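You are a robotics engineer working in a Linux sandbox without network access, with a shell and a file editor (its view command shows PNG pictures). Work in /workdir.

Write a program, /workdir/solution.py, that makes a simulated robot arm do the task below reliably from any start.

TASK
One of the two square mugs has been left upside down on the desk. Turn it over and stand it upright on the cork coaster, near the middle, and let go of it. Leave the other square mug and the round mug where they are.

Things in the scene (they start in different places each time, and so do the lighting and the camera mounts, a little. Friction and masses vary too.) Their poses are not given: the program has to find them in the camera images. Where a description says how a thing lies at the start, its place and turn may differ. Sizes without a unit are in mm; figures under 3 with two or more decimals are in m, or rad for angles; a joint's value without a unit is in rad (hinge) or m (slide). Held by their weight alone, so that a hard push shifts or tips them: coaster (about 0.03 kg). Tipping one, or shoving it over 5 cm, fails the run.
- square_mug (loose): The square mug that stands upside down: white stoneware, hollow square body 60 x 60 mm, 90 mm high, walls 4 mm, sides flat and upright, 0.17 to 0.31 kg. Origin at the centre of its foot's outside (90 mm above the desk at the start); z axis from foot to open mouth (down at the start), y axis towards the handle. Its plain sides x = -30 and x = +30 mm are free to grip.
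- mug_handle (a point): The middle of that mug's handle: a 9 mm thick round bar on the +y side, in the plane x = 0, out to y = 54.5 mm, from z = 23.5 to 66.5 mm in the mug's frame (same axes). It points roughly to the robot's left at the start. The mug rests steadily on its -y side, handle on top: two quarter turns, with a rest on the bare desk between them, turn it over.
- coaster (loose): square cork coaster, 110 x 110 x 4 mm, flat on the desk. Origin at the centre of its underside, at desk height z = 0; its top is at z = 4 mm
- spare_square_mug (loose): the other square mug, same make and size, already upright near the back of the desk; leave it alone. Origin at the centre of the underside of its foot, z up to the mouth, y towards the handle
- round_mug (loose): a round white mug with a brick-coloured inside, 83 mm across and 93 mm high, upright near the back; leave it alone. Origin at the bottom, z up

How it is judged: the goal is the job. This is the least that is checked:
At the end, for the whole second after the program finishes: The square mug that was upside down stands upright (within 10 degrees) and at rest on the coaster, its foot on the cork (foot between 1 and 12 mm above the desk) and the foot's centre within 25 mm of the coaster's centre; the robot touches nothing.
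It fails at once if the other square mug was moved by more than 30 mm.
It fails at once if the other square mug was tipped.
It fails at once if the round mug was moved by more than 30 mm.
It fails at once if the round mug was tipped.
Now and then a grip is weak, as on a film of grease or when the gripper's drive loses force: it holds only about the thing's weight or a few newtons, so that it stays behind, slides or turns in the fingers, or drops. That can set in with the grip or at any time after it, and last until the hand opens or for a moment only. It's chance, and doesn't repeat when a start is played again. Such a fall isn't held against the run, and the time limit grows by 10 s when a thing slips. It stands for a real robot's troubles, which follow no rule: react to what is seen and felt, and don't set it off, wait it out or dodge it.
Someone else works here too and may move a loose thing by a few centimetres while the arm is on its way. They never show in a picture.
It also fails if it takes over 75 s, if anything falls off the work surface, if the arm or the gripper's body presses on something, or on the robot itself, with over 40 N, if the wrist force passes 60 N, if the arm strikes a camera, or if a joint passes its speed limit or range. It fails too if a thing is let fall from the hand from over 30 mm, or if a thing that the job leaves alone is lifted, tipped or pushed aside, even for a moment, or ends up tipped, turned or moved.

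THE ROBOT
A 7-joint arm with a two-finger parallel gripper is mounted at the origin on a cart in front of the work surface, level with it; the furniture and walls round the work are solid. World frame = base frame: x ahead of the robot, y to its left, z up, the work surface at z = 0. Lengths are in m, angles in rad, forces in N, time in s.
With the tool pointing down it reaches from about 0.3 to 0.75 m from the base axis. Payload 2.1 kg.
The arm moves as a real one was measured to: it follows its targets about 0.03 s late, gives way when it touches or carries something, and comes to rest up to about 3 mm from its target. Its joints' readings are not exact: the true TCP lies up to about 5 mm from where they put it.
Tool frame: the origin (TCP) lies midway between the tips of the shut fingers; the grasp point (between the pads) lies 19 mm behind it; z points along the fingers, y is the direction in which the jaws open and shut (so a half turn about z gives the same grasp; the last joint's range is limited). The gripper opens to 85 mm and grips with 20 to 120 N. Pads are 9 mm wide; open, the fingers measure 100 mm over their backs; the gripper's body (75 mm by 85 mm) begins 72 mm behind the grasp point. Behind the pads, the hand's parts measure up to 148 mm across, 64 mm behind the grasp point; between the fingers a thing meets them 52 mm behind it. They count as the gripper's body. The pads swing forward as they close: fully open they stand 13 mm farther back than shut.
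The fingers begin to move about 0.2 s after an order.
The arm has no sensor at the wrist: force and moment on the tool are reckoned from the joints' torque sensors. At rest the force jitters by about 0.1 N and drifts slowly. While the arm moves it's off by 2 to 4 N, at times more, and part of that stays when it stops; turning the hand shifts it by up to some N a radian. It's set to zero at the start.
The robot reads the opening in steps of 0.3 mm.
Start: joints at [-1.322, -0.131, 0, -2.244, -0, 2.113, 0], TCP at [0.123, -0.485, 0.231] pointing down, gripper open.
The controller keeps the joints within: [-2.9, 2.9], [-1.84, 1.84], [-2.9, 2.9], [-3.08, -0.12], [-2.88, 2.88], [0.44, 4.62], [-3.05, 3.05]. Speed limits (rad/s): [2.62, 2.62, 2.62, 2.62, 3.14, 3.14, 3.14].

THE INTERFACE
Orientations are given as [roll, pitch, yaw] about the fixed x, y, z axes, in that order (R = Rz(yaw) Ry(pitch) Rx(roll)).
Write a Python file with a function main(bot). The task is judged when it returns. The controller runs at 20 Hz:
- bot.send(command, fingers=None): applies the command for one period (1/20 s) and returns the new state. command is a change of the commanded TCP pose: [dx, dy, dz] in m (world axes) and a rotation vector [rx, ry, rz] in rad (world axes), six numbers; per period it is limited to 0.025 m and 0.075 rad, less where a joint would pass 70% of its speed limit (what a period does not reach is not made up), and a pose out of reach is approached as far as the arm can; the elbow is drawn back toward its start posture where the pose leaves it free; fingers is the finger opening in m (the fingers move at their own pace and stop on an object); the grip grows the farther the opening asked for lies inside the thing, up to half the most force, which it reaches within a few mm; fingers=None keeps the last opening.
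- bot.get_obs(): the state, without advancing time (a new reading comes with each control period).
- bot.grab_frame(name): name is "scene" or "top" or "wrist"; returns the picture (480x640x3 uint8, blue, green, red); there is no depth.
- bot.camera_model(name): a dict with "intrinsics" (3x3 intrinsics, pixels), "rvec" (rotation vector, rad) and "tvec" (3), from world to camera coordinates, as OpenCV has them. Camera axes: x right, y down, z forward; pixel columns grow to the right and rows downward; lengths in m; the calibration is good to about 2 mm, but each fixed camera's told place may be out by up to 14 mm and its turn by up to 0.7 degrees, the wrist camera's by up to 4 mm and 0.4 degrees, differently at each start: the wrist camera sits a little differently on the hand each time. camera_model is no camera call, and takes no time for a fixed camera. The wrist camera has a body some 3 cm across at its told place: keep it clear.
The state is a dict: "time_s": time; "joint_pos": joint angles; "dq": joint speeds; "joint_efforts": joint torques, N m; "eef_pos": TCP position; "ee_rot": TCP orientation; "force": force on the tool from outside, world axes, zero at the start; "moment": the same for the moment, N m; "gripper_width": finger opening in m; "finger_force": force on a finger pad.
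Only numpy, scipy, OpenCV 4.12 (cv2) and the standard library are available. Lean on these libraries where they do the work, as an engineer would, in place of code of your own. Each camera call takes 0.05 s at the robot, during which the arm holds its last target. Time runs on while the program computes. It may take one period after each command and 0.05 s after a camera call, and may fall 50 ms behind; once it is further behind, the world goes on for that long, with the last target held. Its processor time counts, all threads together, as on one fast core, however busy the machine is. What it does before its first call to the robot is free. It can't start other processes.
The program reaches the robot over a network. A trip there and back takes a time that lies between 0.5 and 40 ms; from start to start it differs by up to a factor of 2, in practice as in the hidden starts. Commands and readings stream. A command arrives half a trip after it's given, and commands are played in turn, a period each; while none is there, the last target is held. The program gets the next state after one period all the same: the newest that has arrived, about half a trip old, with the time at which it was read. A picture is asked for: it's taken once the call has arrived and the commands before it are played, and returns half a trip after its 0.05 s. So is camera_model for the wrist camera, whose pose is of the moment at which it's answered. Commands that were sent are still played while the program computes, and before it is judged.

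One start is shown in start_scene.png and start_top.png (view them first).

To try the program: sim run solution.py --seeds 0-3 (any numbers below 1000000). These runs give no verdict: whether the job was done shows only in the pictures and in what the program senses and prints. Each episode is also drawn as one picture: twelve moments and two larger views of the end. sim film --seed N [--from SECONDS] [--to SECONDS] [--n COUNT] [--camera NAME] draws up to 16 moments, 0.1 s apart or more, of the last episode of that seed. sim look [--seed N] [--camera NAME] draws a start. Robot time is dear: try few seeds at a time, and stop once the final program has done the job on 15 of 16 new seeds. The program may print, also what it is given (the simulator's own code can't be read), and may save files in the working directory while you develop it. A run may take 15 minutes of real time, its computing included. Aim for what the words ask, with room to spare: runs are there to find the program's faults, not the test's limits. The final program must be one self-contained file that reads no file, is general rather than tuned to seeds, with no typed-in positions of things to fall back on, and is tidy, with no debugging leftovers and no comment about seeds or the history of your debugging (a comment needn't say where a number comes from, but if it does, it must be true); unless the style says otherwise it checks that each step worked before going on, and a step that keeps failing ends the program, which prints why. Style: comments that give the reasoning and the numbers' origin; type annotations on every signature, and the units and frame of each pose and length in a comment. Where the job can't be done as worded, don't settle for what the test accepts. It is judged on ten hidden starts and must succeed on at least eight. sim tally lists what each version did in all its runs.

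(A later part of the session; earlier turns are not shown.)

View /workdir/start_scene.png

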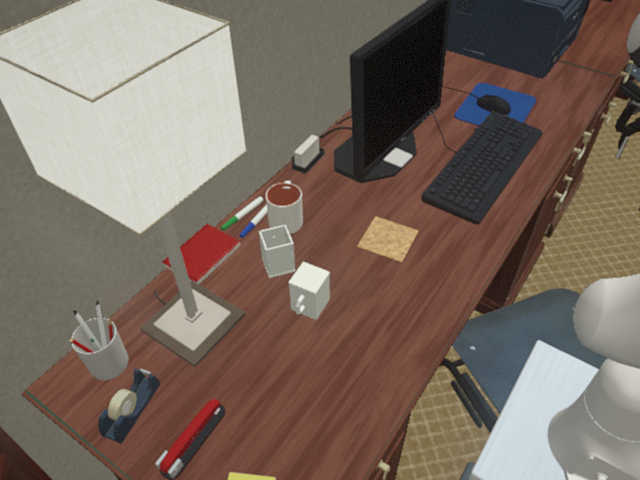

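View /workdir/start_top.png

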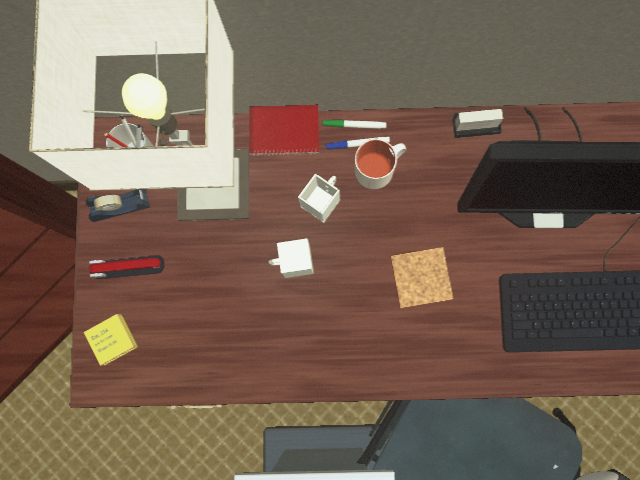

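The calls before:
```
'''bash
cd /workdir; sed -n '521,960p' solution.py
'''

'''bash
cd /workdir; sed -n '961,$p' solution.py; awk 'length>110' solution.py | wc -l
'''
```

```text
    def _track(self, view: View, thing: Thing, share: float) -> bool:
        """Follow a mug that may have been pushed by a few cm; say whether it was seen."""
        if view.sample(np.ones_like(view.white), apply(thing.pose, thing.shape.body)).mean() < 0.6:
            return False
        match = fit(view, thing.shape, thing.pose)
        if match.refuted > 0.04 or (thing is self.mug and match.found < 0.8):
            yaws = np.radians(np.arange(-36, 37, 12) if thing.shape is SQUARE else [0])
            starts = self._apart(poses_around(thing.pose, 0.07, yaws), thing)
            match = max([match] + search(view, thing.shape, starts, 3), key=lambda m: m.score)
        if not match.good or match.found < share or not len(self._apart(match.pose[None], thing)):
            return False
        if thing is self.mug:  # the body looks the same after a quarter turn: check the handle's side
            turned = match.pose @ make_pose(turn("z", np.pi / 2 * np.arange(1, 4)))
            other = max((judge(view, SQUARE, pose) for pose in turned if lowest(pose) > -0.012),
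                        key=lambda m: m.score)
            if other.score > match.score + 0.03:
                match = other
        # The mug to be gripped always takes the newest view: that one shares the hand's errors.
        error = self._error(view, match.pose[:3, 3])
        if (thing is self.mug or error < 1.3 * thing.error
                or difference(match.pose, thing.pose)[0] > 1.5 * (error + thing.error)):
            thing.pose, thing.error = match.pose, error
        return True

    def track_coaster(self, view: View) -> None:
        """Take the coaster's pose from a wrist picture that shows it well, or shows it has moved."""
        coaster, error = self.coaster, self._error(view, self.coaster.position)
        if error > 0.012:
            return
        pose, leeway = find_coaster(view, coaster.pose, 0.07, 0.002)
        moved = difference(pose, coaster.pose)[0] > error + 0.006
        if moved or error + leeway / 2 < max(coaster.error, 0.01):
            coaster.pose, coaster.error = pose, min(error + leeway / 2, FIXED_CAMERA_ERROR)

    def recover(self, view: View) -> bool:
        """Find the mug near its last place, however it lies now; say whether that worked."""
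        yaws = np.radians(np.arange(0, 360, 12))
        matches = []
        for rotation in (UPRIGHT, HANDLE_UP, ON_SIDE):
            starts = poses_around(resting(rotation, self.mug.position), 0.13, yaws)
            matches += search(view, SQUARE, self._apart(starts, self.mug), 4)
        best = max(matches, key=lambda match: match.score, default=None)
        if best is None or not best.good or best.found < 0.55:
            return False
        # The outline does not tell mouth from foot: take the smaller turn from the last pose.
        pose = min(best.pose, best.pose @ END_FOR_END, key=lambda p: difference(p, self.mug.pose)[1])
        self.mug.pose, self.mug.error = pose, self._error(view, pose[:3, 3])
        return True


# ---------------------------------------------------------------------------- the arm's model

# Franka arm, modified Denavit-Hartenberg rows (a in m, d in m, alpha); it reproduces the
# reported TCP with the TCP 298.4 mm along the last axis.
LINKS = [(0, 0.333, 0), (0, 0, -np.pi / 2), (0, 0.316, np.pi / 2), (0.0825, 0, np.pi / 2),
         (-0.0825, 0.384, -np.pi / 2), (0, 0, np.pi / 2), (0.088, 0, np.pi / 2)]
LINK_POSES = [make_pose(turn("x", alpha), [a, 0, 0]) @ make_pose(position=[0, 0, d])
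              for a, d, alpha in LINKS]
WRIST_TO_TCP = 0.2984
JOINT_LOW = np.array([-2.9, -1.84, -2.9, -3.08, -2.88, 0.44, -3.05])
JOINT_HIGH = np.array([2.9, 1.84, 2.9, -0.12, 2.88, 4.62, 3.05])
# Beyond these sizes of joints 3, 5 and 6, elbow or wrist is on its way to flipping over.
JOINT_EASY = np.array([np.inf, np.inf, 0.9, np.inf, 1.45, 2.85, np.inf])
JOINT_SPEED = np.array([2.62, 2.62, 2.62, 2.62, 3.14, 3.14, 3.14])
POSTURE = np.array([-1.322, -0.131, 0, -2.244, 0, 2.113, 0])
# Share of the way to POSTURE that the controller takes per period, as estimated from logged motion.
POSTURE_GAIN = 0.032 * np.array([0, 1, 1, 1, 1, 1, 0])
PERIOD = 0.05

# Spheres (x, y, z, radius; m) round the open hand in the tool frame, after the task's figures:
# pads, finger links, body, wrist camera and flange.
HAND_SPHERES = np.array(
    [[0, sign * y, z, radius] for sign in (-1, 1) for y, z, radius in
     [(0.046, -0.013, 0.007), (0.046, -0.026, 0.007), (0.046, -0.042, 0.010),
      (0.050, -0.061, 0.015), (0.055, -0.081, 0.020), (0.042, -0.102, 0.024)]]
    + [[0, 0, -0.095, 0.024], [0, 0, -0.125, 0.048], [0, 0, -0.165, 0.048],
       [-0.066, -0.021, -0.172, 0.03], [0, 0, -0.215, 0.07], [0, 0, -WRIST_TO_TCP, 0.06]])
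# Generous spheres round forearm and wrist, by link index, in the links' frames (m).
ARM_SPHERES = {4: np.array([[0, 0, -0.3, 0.075], [0, 0.01, -0.2, 0.075], [0, 0.06, -0.1, 0.065],
                            [0, 0.07, 0, 0.07]]),
               5: np.array([[0, 0, 0, 0.065], [0.088, 0.03, 0, 0.065]])}
# Spheres round the square mug, in its frame (m).
MUG_SPHERES = np.vstack([
    np.pad(box_corners((-0.016, 0.016), (-0.016, 0.016), (-0.031, 0, 0.031)), ((0, 0), (0, 1)),
           constant_values=0.02), [[0, 0.045, -0.015, 0.014], [0, 0.045, 0.015, 0.014]]])


def link_frames(joints: Array) -> Array:
    """World poses (n, 7, 4, 4) of the links for joint angles (n, 7)."""
    frames = np.array(LINK_POSES) @ make_pose(turn("z", joints))
    for link in range(1, 7):
        frames[:, link] = frames[:, link - 1] @ frames[:, link]
    return frames


def durations(path: Array, speed: tuple[float, float]) -> Array:
    """Time (s) for each leg of path(s) of waypoints, at a speed (m/s, rad/s)."""
    legs = np.diff(path, axis=-2)
    return np.maximum(np.linalg.norm(legs[..., :3], axis=-1) / speed[0],
                      np.linalg.norm(legs[..., 3:], axis=-1) / speed[1])


def predict_joints(start: Array, paths: Array, speed: tuple[float, float]) -> Array:
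    """Joint angles (n, k, 7) that the controller will use along paths of waypoints (n, k, 6).

    The speed (m/s, rad/s) matters because the elbow creeps. A path out of reach gets NaN.
    """
    joints = np.broadcast_to(start, (len(paths), 7))
    # Starting and settling add about 0.5 s to a move.
    times = np.pad(durations(paths, speed) + 0.5 / (paths.shape[1] - 1), ((0, 0), (1, 0)))
    result = []
    for goal, time in zip(np.swapaxes(to_poses(paths), 0, 1), times.T):
        for periods in (time[:, None] / PERIOD, 0):  # the second pass only refines
            frames = link_frames(joints)
            axes, last = frames[..., :3, 2], frames[:, 6]
            tcp = last[:, :3, 3] + WRIST_TO_TCP * last[:, :3, 2]
            jacobian_t = np.concatenate([np.cross(axes, tcp[:, None] - frames[..., :3, 3]), axes], -1)
            error = np.hstack([goal[:, :3, 3] - tcp,
                               np.cross(last[:, :3, :3], goal[:, :3, :3], axis=1).sum(2) / 2])
            pull = periods * POSTURE_GAIN * (POSTURE - joints)
            jacobian = np.swapaxes(jacobian_t, 1, 2)
            task = np.linalg.solve(jacobian @ jacobian_t + 1e-4 * np.eye(6),
                                   error[..., None] - jacobian @ pull[..., None])
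            joints = joints + pull + (jacobian_t @ task)[..., 0]
        result.append(np.where(np.linalg.norm(error, axis=1, keepdims=True) < 0.04, joints, np.nan))
    return np.stack(result, 1)


def to_poses(waypoints: Array) -> Array:
    """TCP poses of waypoints (..., 6)."""
    rotations = Rotation.from_euler("xyz", waypoints[..., 3:].reshape(-1, 3)).as_matrix()
    return make_pose(rotations.reshape(waypoints.shape[:-1] + (3, 3)), waypoints[..., :3])


def to_waypoints(poses: Array, near_yaw: Any = None) -> Array:
    """Waypoints of TCP poses, with the yaw within half a turn of `near_yaw`.

    By default that is the wrist's bearing, where the last joint is near the middle of its
    range, so that a path between two such waypoints does not wind that joint up.
    """
    angles = Rotation.from_matrix(poses[..., :3, :3].reshape(-1, 3, 3)).as_euler("xyz")
    roll, pitch, yaw = np.moveaxis(angles.reshape(poses.shape[:-2] + (3,)), -1, 0)
    if near_yaw is None:
        near_yaw = wrist_bearing(poses)
    return np.concatenate([poses[..., :3, 3], np.stack(
        [roll % (2 * np.pi), pitch, near_yaw + wrap(yaw - near_yaw)], -1)], -1)


def wrist_bearing(poses: Array) -> Array:
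    """Direction of the wrist from the base axis, for TCP poses."""
    wrist = poses[..., :3, 3] - WRIST_TO_TCP * poses[..., :3, 2]
    return np.arctan2(wrist[..., 1], wrist[..., 0])


def tilt(poses: Array) -> Array:
    """Angle of the tool from pointing straight down."""
    return np.arccos(np.clip(-poses[..., 2, 2], -1, 1))


def backed_off(poses: Array, distance: float) -> Array:
    """TCP poses drawn back along the fingers by `distance` (m)."""
    return poses @ make_pose(position=[0, 0, -distance])


def line(start: Array, goal: Array, count: int = 6) -> Array:
    """`count` waypoints (..., count, 6) evenly from one waypoint to another."""
    return np.linspace(*np.broadcast_arrays(start, goal), count, axis=-2)


def arc(start: Array, goal: Array, rise: Any) -> Array:
    """Like `line`, but bowed upwards by `rise` (m) in the middle."""
    path = line(start, goal, 18)
    path[..., 2] += np.multiply.outer(rise, np.sin(np.linspace(0, np.pi, 18)))
    return path


# ---------------------------------------------------------------------------- planning

STANDOFF = 0.10      # m along the fingers, from a grasp to where the hand is clear of the mug
CARRY_GAP = 0.02     # m under the carried mug: low, so that a drop neither bounces nor rolls far
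MAX_TILT = np.radians(62)  # any flatter, and the hand's body or camera nears the desk
PAD_TIP = 0.006      # m behind the TCP when the jaws hold the mug (13 mm when fully open)
# Speeds as (m/s, rad/s).
FREE_SPEED, NEAR_SPEED, CARRY_SPEED, TOUCH_SPEED = (0.4, 1.25), (0.14, 0.7), (0.15, 0.95), (0.022, 0.2)
STEP_COST = 13.0     # s, about what one more pick-and-place takes; all costs are in seconds


def list_grasps() -> tuple[Array, Array]:
    """TCP poses in the mug's frame, and the extra cost (s) of the less secure ones."""
    grasps = []  # direction from mug to hand, jaw axis, TCP position, cost
    for angle in np.radians(np.arange(0, 360, 15)):
        # Across the plain sides, aimed at the middle. A thing meets the hand 71 mm behind the
        # TCP: the deep grasp leaves 11 mm there; the shallow one keeps the links off a neighbour.
        out = np.array([0, np.cos(angle), np.sin(angle)])
        body = (SQUARE.body @ out).max()
        extent = max(body, (SQUARE.handle @ out).max() + HANDLE_RADIUS)
        grasps.append((out, [1, 0, 0], out * (extent - 0.06), 0.0))
        if extent - body < 0.015:
            grasps.append((out, [1, 0, 0], out * (body - 0.04), 3.0))
    for x, z, angle in product((-1, 1), (-1, 1), np.radians([0, 30, 45, 60, 80])):
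        # Across the other two sides, at a corner beside the handle: for a mug that lies on a
        # plain side, or whose plain sides are out of reach.
        out = np.array([x * np.sin(angle), 0, z * np.cos(angle)])
        grasps.append((out, [0, 1, 0], [0.015 * x, 0, 0.022 * z] - PAD_TIP * out, 10.0))
    poses, costs = [], []
    for (out, jaws, tcp, cost), sign in product(grasps, (-1, 1)):
        y_axis = sign * np.array(jaws, dtype=float)
        poses.append(make_pose(np.column_stack([np.cross(y_axis, -out), y_axis, -out]), tcp))
        costs.append(cost)
    return np.array(poses), np.array(costs)


GRASPS, GRASP_COSTS = list_grasps()


def carry_path(start: Array, held: Array, goal: Array, near_yaw: Any = None) -> Array:
    """Waypoints that lift the mug and take it to just above `goal`, its pose at rest.

    `start` is the hand's waypoint and `held` the mug's pose in the tool frame. Angles are
    interpolated, so the jaws stay level; the height follows the mug's lowest corner.
    """
    path = line(start, to_waypoints(goal @ np.linalg.inv(held), near_yaw), 18)
    mug = to_poses(path) @ held[..., None, :, :]
    middle = line(mug[..., 0, :3, 3], mug[..., -1, :3, 3], 18)
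    middle[..., 2] = mug[..., 2, 3] - lowest(mug) + CARRY_GAP + COASTER_TOP
    path[..., :3] += middle - mug[..., :3, 3]
    return np.concatenate([line(start, path[..., 0, :], 3)[..., :-1, :], path], -2)


def tightness(gap: Array) -> Array:
    """Cost (s) of passing an obstacle with `gap` (m) to spare: 10 mm is about worth an extra step."""
    return np.where(gap > 0, 25 * (1 - np.minimum(gap, 0.03) / 0.03) ** 2, np.inf)


@dataclass
class Plan:
    route: Array  # waypoints to the stand-off before the grasp
    grasp: Array  # TCP pose in the mug's frame
    goal: Array   # the mug's pose at rest afterwards
    on_coaster: bool
    turns: bool   # False if the mug is only shifted
    cost: float   # s, with the steps still to come


class Planner:
    """Chooses among sampled motions, by their time and by their distance from obstacles."""

    def __init__(self, scene: Scene) -> None:
        self.scene = scene

    def hand_gap(self, poses: Array, with_mug: bool = False) -> Array:
        """Room (m) round the hand at TCP poses."""
        centres, radii = apply(poses, HAND_SPHERES[:, :3]), HAND_SPHERES[:, 3]
        # The desk's height is known, so a third of the room is as good as room to anything else.
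        desk = 3 * (centres[..., 2] - radii - 0.005)
        base = np.linalg.norm(centres[..., :2], axis=-1) - radii - 0.15  # the robot's own column
        things = self.scene.clearance(centres, radii, with_mug)
        return np.minimum(np.minimum(desk, base), things).min(-1)

    def path_cost(self, joints: Array, paths: Array, speed: tuple[float, float], with_mug: bool = False,
                  held: Optional[Array] = None) -> tuple[Array, Array]:
        """Cost (s) of the risks on paths (n, k, 6) from `joints`, and the joints at their ends."""
        poses = to_poses(paths)
        predicted = predict_joints(joints, paths, speed)
        followed = ~np.isnan(predicted).any((1, 2))
        predicted = np.nan_to_num(predicted)
        frames = link_frames(predicted.reshape(-1, 7)).reshape(paths.shape[:2] + (7, 4, 4))
        gap = self.hand_gap(poses, with_mug)
        bodies = [(frames[:, :, link], spheres) for link, spheres in ARM_SPHERES.items()]
        if held is not None:
            bodies.append((poses @ held[:, None], MUG_SPHERES))
        for frame, spheres in bodies:
            gap = np.minimum(gap, self.scene.clearance(apply(frame, spheres[:, :3]), spheres[:, 3]).min(-1))
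        # However tight the start is, a path that does not make it tighter must stay allowed.
        gap = gap.min(1) + np.maximum(0.003 - gap[:, 0], 0)
        # 0.1 rad from a joint's limit counts as touching, 0.4 rad as well clear.
        travel = np.minimum(predicted - JOINT_LOW, JOINT_HIGH - predicted)
        travel = (travel + np.maximum(0.15 - travel[:, :1], 0)).min((1, 2))
        strain = np.maximum(abs(predicted) - JOINT_EASY, 0).max((1, 2))
        cost = tightness(gap) + 0.4 * tightness((travel - 0.1) / 10) + 10 * strain + 100 * strain ** 2
        return np.where(followed, cost, np.inf), predicted[:, -1]

    def routes(self, start: Array, joints: Array, goals: Array) -> tuple[Array, Array, Array]:
        """The best free path to each TCP pose, with its cost (s) and final joints."""
        rises = np.array([0.0, 0.06, 0.13])
        paths = arc(start, np.repeat(to_waypoints(goals), len(rises), 0), np.tile(rises, len(goals)))
        cost, ends = self.path_cost(joints, paths, FREE_SPEED, with_mug=True)
        cost = cost + durations(paths, FREE_SPEED).sum(1)
        best = cost.reshape(len(goals), -1).argmin(1) + len(rises) * np.arange(len(goals))
        return paths[best], cost[best], ends[best]

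    def lookout(self, start: Array, joints: Array, mount: Array, intrinsics: Array,
                avoid: Optional[Array] = None) -> Array:
        """Path to a view from above of the mug and, if possible, its neighbours and the coaster.

        `mount` is the wrist camera's pose in the tool frame; `avoid` a TCP pose already tried.
        """
        scene = self.scene
        mug = scene.mug.position
        sight = mount[:3, :3] @ np.linalg.solve(intrinsics, [320, 160, 1])  # mid of the clear rows
        aims = [mug + share * (thing.position - mug) for thing, share in
                [(scene.mug, 0), (scene.coaster, 0.25), (scene.coaster, 0.5), (scene.spare, 0.3)]]
        options = np.array([[*aim, np.pi, pitch, yaw, distance] for aim, pitch, yaw, distance in product(
            aims, np.radians([-30, -15, 0, 15, 30]), np.radians(np.arange(-150, 151, 30)), (0.36, 0.46))])
        poses = to_poses(options[:, :6]) @ make_pose(position=-mount[:3, 3] - options[:, 6:] * sight)
        to_camera = np.linalg.inv(poses @ mount)

        def unseen(thing: Thing, size: float) -> Array:
            rim = thing.position + size * np.array([[1, 0, 0], [-1, 0, 0], [0, 1, 0], [0, -1, 0]])
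            local = apply(to_camera, rim) @ intrinsics.T
            pixels = local[..., :2] / local[..., 2:]
            return ((pixels < 0) | (pixels > [640, 305])).any(-1).mean(-1)  # fingers below row 305

        cost = 60 * unseen(scene.mug, 0.085) + 8 * unseen(scene.coaster, 0.06)
        for thing in (scene.spare, scene.round):
            cost += (12 if np.linalg.norm(thing.position - mug) < 0.17 else 1) * unseen(thing, 0.05)
        # Seen from within about 30 degrees of the vertical, the handle sticks out of the outline.
        to_eye = (poses @ mount)[:, :3, 3] - mug
        cost += 12 * np.maximum(np.arccos(to_eye[:, 2] / np.linalg.norm(to_eye, axis=1)) - 0.3, 0)
        if avoid is not None:
            cost += 10 * (np.einsum("nij,ij->n", poses[:, :3, :3], avoid[:3, :3]) > 2.5)
        rough = (cost + tightness(self.hand_gap(poses, True))
                 + durations(line(start, to_waypoints(poses), 2), FREE_SPEED)[:, 0])
        for batch in np.array_split(np.argsort(rough), 10):
            paths, route_cost, ends = self.routes(start, joints, poses[batch])
            # With the shoulder leant back, joints 1 and 3 wind against each other on the way down.
            total = (route_cost + cost[batch] + 20 * np.maximum(-0.25 - ends[:, 1], 0)
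                     + 10 * np.maximum(abs(ends[:, 2]) - 0.5, 0))
            if np.isfinite(total.min()):
                return paths[np.argmin(total)]
        raise Failure("no free way to a view of the mug")

    def rest_places(self) -> tuple[Array, Array]:
        """Open places on the bare desk (world, m), and their costs (s)."""
        # The middle of the reach, which leaves room for the wrist on every side.
        places = box_corners(np.arange(0.43, 0.6, 0.04), np.arange(-0.24, 0.25, 0.04), [0.04])
        coaster = self.scene.coaster.position
        offset = np.linalg.norm(places[:, :2] - coaster[:2], axis=1)
        onward = self.scene.clearance(np.linspace(places, coaster + [0, 0, 0.05], 6)[:-1], 0.06).min(0)
        # The coaster's corner reaches 78 mm from its middle, and a lying mug's 54 mm.
        cost = (tightness(self.scene.clearance(places, 0.08)) + tightness(offset - 0.135)
                + np.minimum(tightness(onward), STEP_COST))
        detour = offset + np.linalg.norm(places[:, :2] - self.scene.mug.position[:2], axis=1)
        best = np.argsort(cost + detour / CARRY_SPEED[0])[:14]
        return places[best], cost[best] + offset[best] / CARRY_SPEED[0]

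    def next_pick_cost(self, poses: Array) -> Array:
        """Rough cost (s) of picking the mug up again from these poses, for its next turn."""
        # The hand will lean 45 degrees over the handle of a standing mug, else over the mouth.
        side = np.where(abs(poses[:, 2:3, 2]) > 0.7, poses[:, :3, 1], poses[:, :3, 2])
        out = (side + [0, 0, 1]) / np.sqrt(2)
        points = poses[:, None, :3, 3] + np.array([0.1, 0.2, 0.3, 0.4])[:, None] * out[:, None]
        points = np.hstack([points, points[:, 3:] + [0, 0, 0.1]])  # the forearm comes from above
        gap = self.scene.clearance(points, np.array([0.07, 0.07, 0.1, 0.1, 0.1])).min(1)
        # The arm leans easily to its sides; towards the base its wrist nears a singular pose.
        radial = (side[:, :2] * poses[:, :2, 3]).sum(1) / np.linalg.norm(poses[:, :2, 3], axis=1)
        return np.minimum(tightness(gap), 2 * STEP_COST) + 25 * radial ** 4

    def goals(self, may_shift: bool) -> list[tuple[Array, Array, bool, bool]]:
        """Kinds of next resting pose: poses, cost (s) of what is left, on the coaster?, turned?"""
        now = self.scene.mug.pose[:3, :3]
        inverted, upright, handle_up = now[2, 2] < -0.7, now[2, 2] > 0.7, now[2, 1] > 0.7
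        kinds = []
        if not inverted:
            poses = resting(turn("z", np.radians(np.arange(0, 360, 15))),
                            self.scene.coaster.position, COASTER_TOP)
            kinds.append((poses, np.zeros(len(poses)), True, True))
        places, place_cost = self.rest_places()
        rests = [(HANDLE_UP, 1, True)] if inverted else []
        if may_shift and not upright:
            rests.append((HANDLE_UP if handle_up else levelled(now), 2 if inverted else 1, False))
        for rotation, steps_left, turns in rests:
            yaws = turn("z", np.radians(np.arange(0, 360, 20)))
            poses = resting(yaws[:, None] @ rotation, places).reshape(-1, 4, 4)
            cost = np.tile(place_cost, len(yaws)) + self.next_pick_cost(poses) + steps_left * STEP_COST
            if not turns:  # a shift that changes next to nothing would only be repeated
                cost[np.linalg.norm(apply(poses, SQUARE.body) - apply(self.scene.mug.pose, SQUARE.body),
                                    axis=-1).max(1) < 0.04] = np.inf
            kinds.append((poses, cost, False, turns))
        return kinds

    def pick_and_place(self, start: Array, joints: Array, just_shifted: bool) -> Plan:
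        """The next step for the hand at waypoint `start`. Shifting twice running is the last choice."""
        for margin, may_shift in ((FURNITURE_MARGIN, not just_shifted),
                                  (LAST_RESORT_MARGIN, not just_shifted), (LAST_RESORT_MARGIN, True)):
            self.scene.margin = margin
            plan = self._cheapest(start, joints, may_shift)
            if plan:
                return plan
        raise Failure("there is no way to move the mug without touching something else")

    def _cheapest(self, start: Array, joints: Array, may_shift: bool) -> Optional[Plan]:
        """The cheapest pick-and-place, counting the steps after it; None if all are blocked."""
        best: Optional[Plan] = None
        picks = self.scene.mug.pose @ GRASPS
        pick_cost = GRASP_COSTS + self._tilt_cost(picks)
        rough = pick_cost + tightness(np.minimum(self.hand_gap(picks), self.hand_gap(backed_off(picks, STANDOFF))))
        for goals, goal_cost, on_coaster, turns in self.goals(may_shift):
            grasp_cost = self._tilt_cost(goals[0] @ GRASPS)
            usable = np.argsort(rough + grasp_cost)[:14]
            usable = usable[np.isfinite((rough + grasp_cost)[usable])]
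            if not len(usable) or (best and best.cost < goal_cost.min() + rough[usable].min() + 4):
                continue
            routes, cost, ends = self.routes(start, joints, backed_off(picks[usable], STANDOFF))
            at_mug = to_waypoints(picks[usable], routes[:, -1, 5])
            # With its pictures and the grip, the approach averages 50 mm/s.
            approach_cost, ends = self.path_cost(ends, line(routes[:, -1], at_mug, 8), (0.05, 0.7))
            cost = cost + approach_cost + (pick_cost + grasp_cost)[usable]

            # Pair every grasp with every goal, and check the arm only for the promising pairs.
            places = goals @ GRASPS[usable, None]
            cost = cost[:, None] + goal_cost
            travel = durations(line(at_mug[:, None], to_waypoints(places), 2), CARRY_SPEED)[..., 0]
            promise = cost + 1.3 * travel + tightness(np.minimum(
                self.hand_gap(places), self.hand_gap(backed_off(places, STANDOFF))))
            pairs = np.argsort(promise, axis=1)[:, :16] + len(goals) * np.arange(len(usable))[:, None]
            pairs = pairs.ravel()[np.argsort(promise.ravel()[pairs.ravel()])][:80]
            grasp, goal = np.unravel_index(pairs, promise.shape)
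            held = np.linalg.inv(GRASPS[usable[grasp]])
            carries = carry_path(at_mug[grasp], held, goals[goal])
            carry_cost, over = self.path_cost(ends[grasp], carries, CARRY_SPEED, held=held)
            down, away = (to_waypoints(backed_off(places[grasp, goal], d), carries[:, -1, 5])
                          for d in (0, STANDOFF))
            leaving = np.hstack([line(carries[:, -1], down, 4), line(down, away)])
            leave_cost, _ = self.path_cost(over, leaving, (0.05, 0.7))
            total = (cost[grasp, goal] + carry_cost + leave_cost
                     + 1.3 * durations(carries, CARRY_SPEED).sum(1))  # pictures add 30 %
            i = int(np.argmin(total))
            if total[i] < (best.cost if best else np.inf):
                best = Plan(routes[grasp[i]], GRASPS[usable[grasp[i]]], goals[goal[i]],
                            on_coaster, turns, float(total[i]))
        return best

    @staticmethod
    def _tilt_cost(poses: Array) -> Array:
        """Cost (s) of the hand's lean at TCP poses: free up to 45 degrees."""
        lean = tilt(poses)
        # With the camera (on the tool's -x side) underneath, its view gets too flat for depth.
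        rate = np.where(poses[..., 2, 0] > 0, 30, 6)
        return np.where(lean < MAX_TILT, rate * np.maximum(lean - np.pi / 4, 0), np.inf)
```

```text


# ---------------------------------------------------------------------------- moving

OPEN, SHUT = 0.085, 0.045  # m; SHUT lies far enough inside the 60 mm mug for the full grip
HOLDING_WIDTH = 0.054      # m; below this the mug is not between the pads
BUMP_FORCE = 22.0          # N: false readings reach 15 N; pressing with 40 N is forbidden


class Arm:
    """Smooth, guarded motion and wrist pictures."""

    def __init__(self, bot: Any) -> None:
        self.bot = bot
        self.state = bot.get_obs()
        self.intrinsics, camera = camera_of(bot, "wrist")
        self.mount = np.linalg.inv(self.pose) @ camera  # wrist camera in the tool frame

    @property
    def pose(self) -> Array:  # of the TCP
        return to_poses(np.concatenate([self.state["eef_pos"], self.state["ee_rot"]]))

    @property
    def waypoint(self) -> Array:  # its yaw unwound to agree with the last joint
        return to_waypoints(self.pose, wrist_bearing(self.pose) - self.joints[6])

    @property
    def joints(self) -> Array:
        return np.asarray(self.state["joint_pos"])

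    @property
    def holding(self) -> bool:
        return HOLDING_WIDTH < self.state["gripper_width"] < 0.075

    def wait(self, fingers: Optional[float] = None) -> None:
        """Hold still for one period; `fingers` is a new opening (m)."""
        self.state = self.bot.send(np.zeros(6), fingers)

    def settle(self) -> None:
        """Wait until the TCP moves at under 10 mm/s, so that readings and pictures agree."""
        calm = 0
        for _ in range(15):
            before = self.pose
            self.wait()
            distance, angle = difference(before, self.pose)
            calm = calm + 1 if distance < 0.0005 and angle < 0.002 else 0
            if calm == 2:
                return

    def set_fingers(self, opening: float) -> None:
        """Order an opening (m) and wait until the fingers have stopped."""
        widths = []
        for _ in range(30):
            self.wait(opening)
            widths.append(self.state["gripper_width"])
            if len(widths) > 7 and np.ptp(widths[-3:]) < 0.0005:  # they start after 0.2 s
                return

    def follow(self, path: Array, speed: tuple[float, float],
               stop: Optional[Callable[[int], bool]] = None) -> bool:
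        """Run along waypoints that begin at the present pose; False if `stop(period)` ended it.

        The arm is at rest between moves and is sent differences only, so each move also
        makes up for what the last one fell short.
        """
        joints = predict_joints(self.joints, path[None], speed)[0]
        # The controller drops motion beyond 70 % of a joint's speed: plan for half.
        joint_time = np.nan_to_num(abs(np.diff(joints, axis=0)) / (0.5 * JOINT_SPEED), nan=0.2).max(1)
        times = np.cumsum(np.r_[0, np.maximum(durations(path, speed), joint_time) + 1e-6])
        ticks = np.arange(-8, times[-1] / PERIOD + 9) * PERIOD
        samples = np.column_stack([np.interp(ticks, times, column) for column in path.T])
        # A moving average over 0.45 s, near the period of the arm's sway, softens start and stop.
        poses = to_poses(ndimage.uniform_filter1d(samples, 9, axis=0)[4:-4])
        spins = Rotation.from_matrix(poses[1:, :3, :3] @ np.swapaxes(poses[:-1, :3, :3], 1, 2))
        commands = np.hstack([np.diff(poses[:, :3, 3], axis=0), spins.as_rotvec()])
        for period, command in enumerate(commands):
            before, self.state = self.state, self.bot.send(command)
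            # Two readings running, as the mug's touch-down gives a single spike.
            if min(np.linalg.norm(state["force"]) for state in (before, self.state)) > BUMP_FORCE:
                for earlier in commands[period::-1][:12]:  # give way, back along the path
                    self.state = self.bot.send(-earlier)
                self.settle()
                raise Retry("the arm bumped into something")
            if stop and stop(period):
                self.settle()
                return False
        self.settle()
        return True

    def line_to(self, pose: Array) -> Array:
        """Waypoints from here straight to a TCP pose close by."""
        start = self.waypoint
        return line(start, to_waypoints(pose, start[5]))

    def rise(self, height: float, speed: tuple[float, float] = NEAR_SPEED,
             stop: Optional[Callable[[int], bool]] = None) -> bool:
        """Move straight up by `height` (m), or down if it is negative."""
        return self.follow(self.line_to(make_pose(position=[0, 0, height]) @ self.pose), speed, stop)

    def look(self) -> View:
        """A wrist picture, with the grey fingers masked out."""
        view = View(self.bot.grab_frame("wrist"), self.intrinsics, self.pose @ self.mount)
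        half = self.state["gripper_width"] / 2
        tip = 0.001 - 0.013 * (2 * half / OPEN) ** 2  # the pads swing back as they open
        for sign in (-1, 1):  # boxes in the tool frame (m), widened for the camera's error
            view.hide(apply(self.pose, box_corners(
                (-0.01, 0.01), (sign * (half - 0.002), sign * (half + 0.018)), (-0.065, tip))))
        return view


def camera_of(bot: Any, name: str) -> tuple[Array, Array]:
    """A camera's intrinsics (pixels) and its pose in the world."""
    model = bot.camera_model(name)
    from_world = make_pose(Rotation.from_rotvec(np.ravel(model["rvec"])).as_matrix(), np.ravel(model["tvec"]))
    return np.asarray(model["intrinsics"]), np.linalg.inv(from_world)


# ---------------------------------------------------------------------------- the job

CENTRED = 0.014      # m from the coaster's middle; the task allows 25 mm
SLIP = (0.008, np.radians(9))  # a held mug that moves more than this (m, rad) is gripped anew
# Little of a held mug's outline shows, and a fit to it may stray by some mm and degrees: a new
# pose in the hand is believed only if its score beats the old one's by this much.
CLEARLY_BETTER = 0.06
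MAX_SETBACKS = 6
LAST_CORRECTION = 58.0  # s; any later, one more pick-and-place may not fit into the 75 s


class Job:
    """The loop of looking, planning and acting."""

    def __init__(self, bot: Any) -> None:
        self.arm = Arm(bot)
        self.scene = Scene(*(View(bot.grab_frame(name), *camera_of(bot, name)) for name in ("top", "scene")))
        self.planner = Planner(self.scene)
        self.gripped = self.held = np.eye(4)  # the mug in the tool frame: at the grip, and now

    def say(self, text: str) -> None:
        print(f"{self.arm.state['time_s']:5.1f} s  {text}")

    def run(self) -> None:
        """Do the job, or raise Failure."""
        setbacks, shifted, surveyed = 0, False, False
        for _ in range(MAX_SETBACKS + 6):
            try:
                if not surveyed:
                    self.survey(lost=setbacks > 0)
                    surveyed = True
                if self.finished():
                    return
                shifted = not self.move_mug(shifted)
            except Retry as reason:
                setbacks += 1
                self.say(f"setback: {reason}")
                if setbacks >= MAX_SETBACKS:
                    raise Failure(f"{setbacks} setbacks, the last being that {reason}") from None
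                surveyed = self.look_at_mug(0.8)
        raise Failure("the mug keeps ending up where it should not")

    def finished(self) -> bool:
        """Does the mug stand in the middle of the coaster? Judged on one view from above of both."""
        mug, coaster = self.scene.mug, self.scene.coaster

        def offset() -> float:  # m
            upright = mug.pose[2, 2] > 0.9
            return float(np.linalg.norm((mug.position - coaster.position)[:2])) if upright else np.inf

        if offset() > 0.025:
            return False
        self.survey(lost=False)
        self.say(f"the mug's middle is {1000 * offset():.0f} mm from the coaster's")
        return offset() < (CENTRED if self.arm.state["time_s"] < LAST_CORRECTION else 0.022)

    def look_at_mug(self, share: float) -> bool:
        """Update the scene from where the hand is; say whether the mug lies as expected."""
        view = self.arm.look()
        if not self.scene.update(view, share):
            return False
        self.check_ends(view)
        return True

    def check_ends(self, view: View) -> None:
        """Swap the mug's mouth and foot if the visible end plainly says so."""
        contrast, end = end_contrast(view, self.scene.mug.pose)
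        # In sample pictures a foot measures 0.05 at most, and a mouth 0.2 or more.
        if (end > 0 and contrast < 0.06) or (end < 0 and contrast > 0.25):
            self.say("the mug's mouth is at the other end")
            self.scene.mug.pose = self.scene.mug.pose @ END_FOR_END

    def survey(self, lost: bool) -> None:
        """Look at the mug from above; if it is `lost`, assume nothing about how it lies."""
        arm, scene, tried = self.arm, self.scene, None
        for _ in range(3):
            arm.follow(self.planner.lookout(arm.waypoint, arm.joints, arm.mount, arm.intrinsics, tried),
                       FREE_SPEED)
            view, tried = arm.look(), arm.pose
            if (not lost and scene.update(view, 0.6)) or (scene.recover(view) and scene.update(view)):
                self.check_ends(view)
                return
        raise Failure("the mug cannot be found from three viewpoints")

    def move_mug(self, just_shifted: bool) -> bool:
        """One pick-and-place; say whether it did more than shift the mug."""
        arm = self.arm
        plan = self.planner.pick_and_place(arm.waypoint, arm.joints, just_shifted)
        self.say("taking the mug to the coaster" if plan.on_coaster else
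                 "laying the mug on its side" if plan.turns else "shifting the mug into the open")
        self.approach(plan)
        try:
            self.grip()
            self.carry(plan)
            if not self.lower(COASTER_TOP * plan.on_coaster):
                raise Retry("the mug did not reach the surface")
        except Retry:
            with suppress(Retry):  # whatever happens, the mug is low enough to be let go
                self.put_down()
            raise
        finally:
            self.release()
        if not self.look_at_mug(0.7):
            self.survey(lost=True)
        return plan.turns

    def approach(self, plan: Plan) -> None:
        """Bring the open fingers round the mug, aiming anew from two pictures on the way."""
        arm, scene = self.arm, self.scene
        things = (scene.mug, scene.spare, scene.round)
        planned = [(thing.pose, thing.error) for thing in things]
        arm.follow(plan.route, FREE_SPEED)
        short = 0.055  # m before the grasp: here the fingertips have not yet reached the mug
        for remaining in (short, 0.0):
            seen = self.look_at_mug(0.45)
            target = scene.mug.pose @ plan.grasp
            shifts = [difference(thing.pose, pose)[0] - error for thing, (pose, error) in zip(things, planned)]
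            if (not seen or max(shifts) > 0.012 or difference(scene.mug.pose, planned[0][0])[1] > 0.2
                    or self.planner.hand_gap(target) < -0.002):
                if not remaining:
                    self.back_off(STANDOFF - short)
                raise Retry("things are not where they were")
            if not remaining and abs((np.linalg.inv(arm.pose) @ target)[1, 3]) > 0.004:
                arm.follow(arm.line_to(backed_off(target, short)), NEAR_SPEED)  # centre first
            arm.follow(arm.line_to(backed_off(target, remaining)), NEAR_SPEED)

    def grip(self) -> None:
        """Shut the fingers, and note how the mug sits between them."""
        arm, mug = self.arm, self.scene.mug
        arm.set_fingers(SHUT)
        # The approach showed more of the mug than any picture can now, and the fingers have
        # only centred it. What it still seems to be off centre is the camera's error.
        self.gripped = self.held = np.linalg.inv(arm.pose) @ mug.pose
        match = fit(arm.look(), SQUARE, mug.pose, jaws=arm.pose[:3, 1])
        if not arm.holding or not match.good:
            raise Retry("the mug is not properly between the fingers")
        arm.mount[1, 3] -= np.clip((np.linalg.inv(arm.pose) @ match.pose)[1, 3], -0.005, 0.005)
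        self.held[1, 3] = self.gripped[1, 3] = 0.0
        if self.slipped():
            raise Retry("the mug moved as it was gripped")

    def slipped(self) -> bool:
        """Measure the mug's pose in the hand; say whether it has moved too much there."""
        view, tool = self.arm.look(), self.arm.pose
        kept = judge(view, SQUARE, tool @ self.held)
        moved = fit(view, SQUARE, kept.pose, jaws=tool[:3, 1])
        if moved.good and moved.score > kept.score + CLEARLY_BETTER:
            self.held = np.linalg.inv(tool) @ moved.pose
        elif kept.refuted > 0.06:
            return True
        elif not kept.good:  # either it has jumped towards the camera, or its background is white
            self.find_in_hand(view)
        distance, angle = difference(self.held, self.gripped)
        return distance > SLIP[0] or angle > SLIP[1]

    def carry(self, plan: Plan) -> None:
        """Take the mug to just above its goal, with a picture every 0.3 s on the way."""
        arm, scene = self.arm, self.scene

        def goal() -> Array:  # the coaster may have been moved since the plan was made
            if not plan.on_coaster:
                return plan.goal
            return resting(plan.goal[:3, :3], scene.coaster.position, COASTER_TOP)

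        def follow(path: Array) -> None:
            if not arm.follow(path, CARRY_SPEED, lambda period: not arm.holding or (
                    period % 6 == 5 and self.slipped())) or self.slipped():
                raise Retry("the mug slipped in the fingers")

        follow(carry_path(arm.waypoint, self.held, goal(), to_waypoints(plan.goal @ plan.grasp)[5]))
        if plan.on_coaster:
            scene.track_coaster(arm.look())
        hover = to_poses(carry_path(arm.waypoint, self.held, goal())[-1])
        distance, angle = difference(hover, arm.pose)
        if (distance > 0.006 or angle > 0.04) and self.is_free(arm.line_to(hover)):
            follow(arm.line_to(hover))

    def is_free(self, path: Array) -> bool:
        """Can the held mug be taken along these waypoints?"""
        cost, _ = self.planner.path_cost(self.arm.joints, path[None], CARRY_SPEED, held=self.held[None])
        return bool(np.isfinite(cost[0]))

    def lower(self, floor: float) -> bool:
        """Lower the mug on to the surface at world height `floor` (m); say whether it got there."""
        arm = self.arm

        def gap() -> float:  # m under the mug, good to about 8 mm
            return float(lowest(arm.pose @ self.held)) - floor

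        def descend(depth: float, speed: tuple[float, float], push: float) -> bool:
            """Go down by up to `depth` (m), fingertips clear of the desk; True if stopped early."""
            unloaded, depth = arm.state["force"][2], min(depth, arm.pose[2, 3] - 0.006)
            return depth > 0 and not arm.rise(-depth, speed, lambda _: (
                not arm.holding or arm.state["force"][2] - unloaded > push))

        # Starting to move shifts the force reading by up to about 3 N, more at speed.
        if gap() > 0.015 and descend(gap() - 0.01, (0.05, 0.2), 9.0):
            return True
        if descend(gap() + 0.012, TOUCH_SPEED, 5.0):
            return True
        self.slipped()  # in a weak grip the mug lands unfelt, and slides up in the fingers
        return gap() < 0.01

    def find_in_hand(self, view: View) -> bool:
        """Look for a mug that has slid or swung far in the fingers; say whether it was found."""
        tool = self.arm.pose
        pads = make_pose(position=[0, 0, -0.025])  # middle of the pads, tool frame
        swung = pads @ make_pose(turn("y", np.radians(np.arange(-70, 71, 10)))) @ np.linalg.inv(pads) @ self.gripped
        slides = box_corners(np.arange(-0.04, 0.041, 0.01), [0], np.arange(-0.01, 0.041, 0.01))
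        poses = (tool @ make_pose(position=slides)[:, None] @ swung).reshape(-1, 4, 4)
        pixels = view.edges[::4]
        starts = sorted(poses[lowest(poses) > -0.015], key=lambda pose: -np.exp(
            -(outline_distance(view, SQUARE, pose, pixels) / 0.003) ** 2).sum())
        # Poses a quarter turn apart can show the same piece of outline: prefer the smaller change.
        last = tool @ self.held
        best = max((fit(view, SQUARE, start, jaws=tool[:3, 1]) for start in [last] + starts[:10]),
                   key=lambda match: match.score - 0.2 * difference(match.pose, last)[1])
        kept = judge(view, SQUARE, last)
        if best.good and best.score > kept.score + CLEARLY_BETTER:
            self.held = np.linalg.inv(tool) @ best.pose
        return best.good or kept.good

    def put_down(self) -> None:
        """After a slip, bring the mug down where it is, if possible flat on its nearest face."""
        arm = self.arm
        found = self.find_in_hand(arm.look())
        mug = arm.pose @ self.held
        flat = resting(levelled(mug[:3, :3]), mug[:3, 3])
        if arm.holding and found and difference(mug, flat)[1] > 0.15:
            path = carry_path(arm.waypoint, self.held, flat, arm.waypoint[5])
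            path[1:, 2] -= CARRY_GAP / 2
            if tilt(to_poses(path[-1])) < MAX_TILT and self.is_free(path):
                arm.follow(path, CARRY_SPEED, lambda _: not arm.holding)
                found = self.find_in_hand(arm.look())
        if arm.holding and not (found and lowest(arm.pose @ self.held) < 0.003):
            self.lower(0.0)

    def release(self) -> None:
        """Open the fingers and draw them clear of the mug."""
        arm = self.arm
        mug = arm.pose @ self.held
        self.scene.mug.pose = resting(levelled(mug[:3, :3]), mug[:3, 3])
        for _ in range(4):
            arm.set_fingers(OPEN)
            if arm.state["gripper_width"] > 0.075:
                break
        else:
            raise Failure("the fingers do not open")
        self.back_off(STANDOFF)

    def back_off(self, distance: float) -> None:
        """Draw the hand back along the fingers by `distance` (m)."""
        self.arm.follow(self.arm.line_to(backed_off(self.arm.pose, distance)), (0.2, 0.7))


def main(bot: Any) -> None:
    try:
        job = Job(bot)
        job.run()
        job.say("done: the mug stands upright on the coaster")
    except Failure as reason:
        print(f"stopped: {reason}")
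4
```

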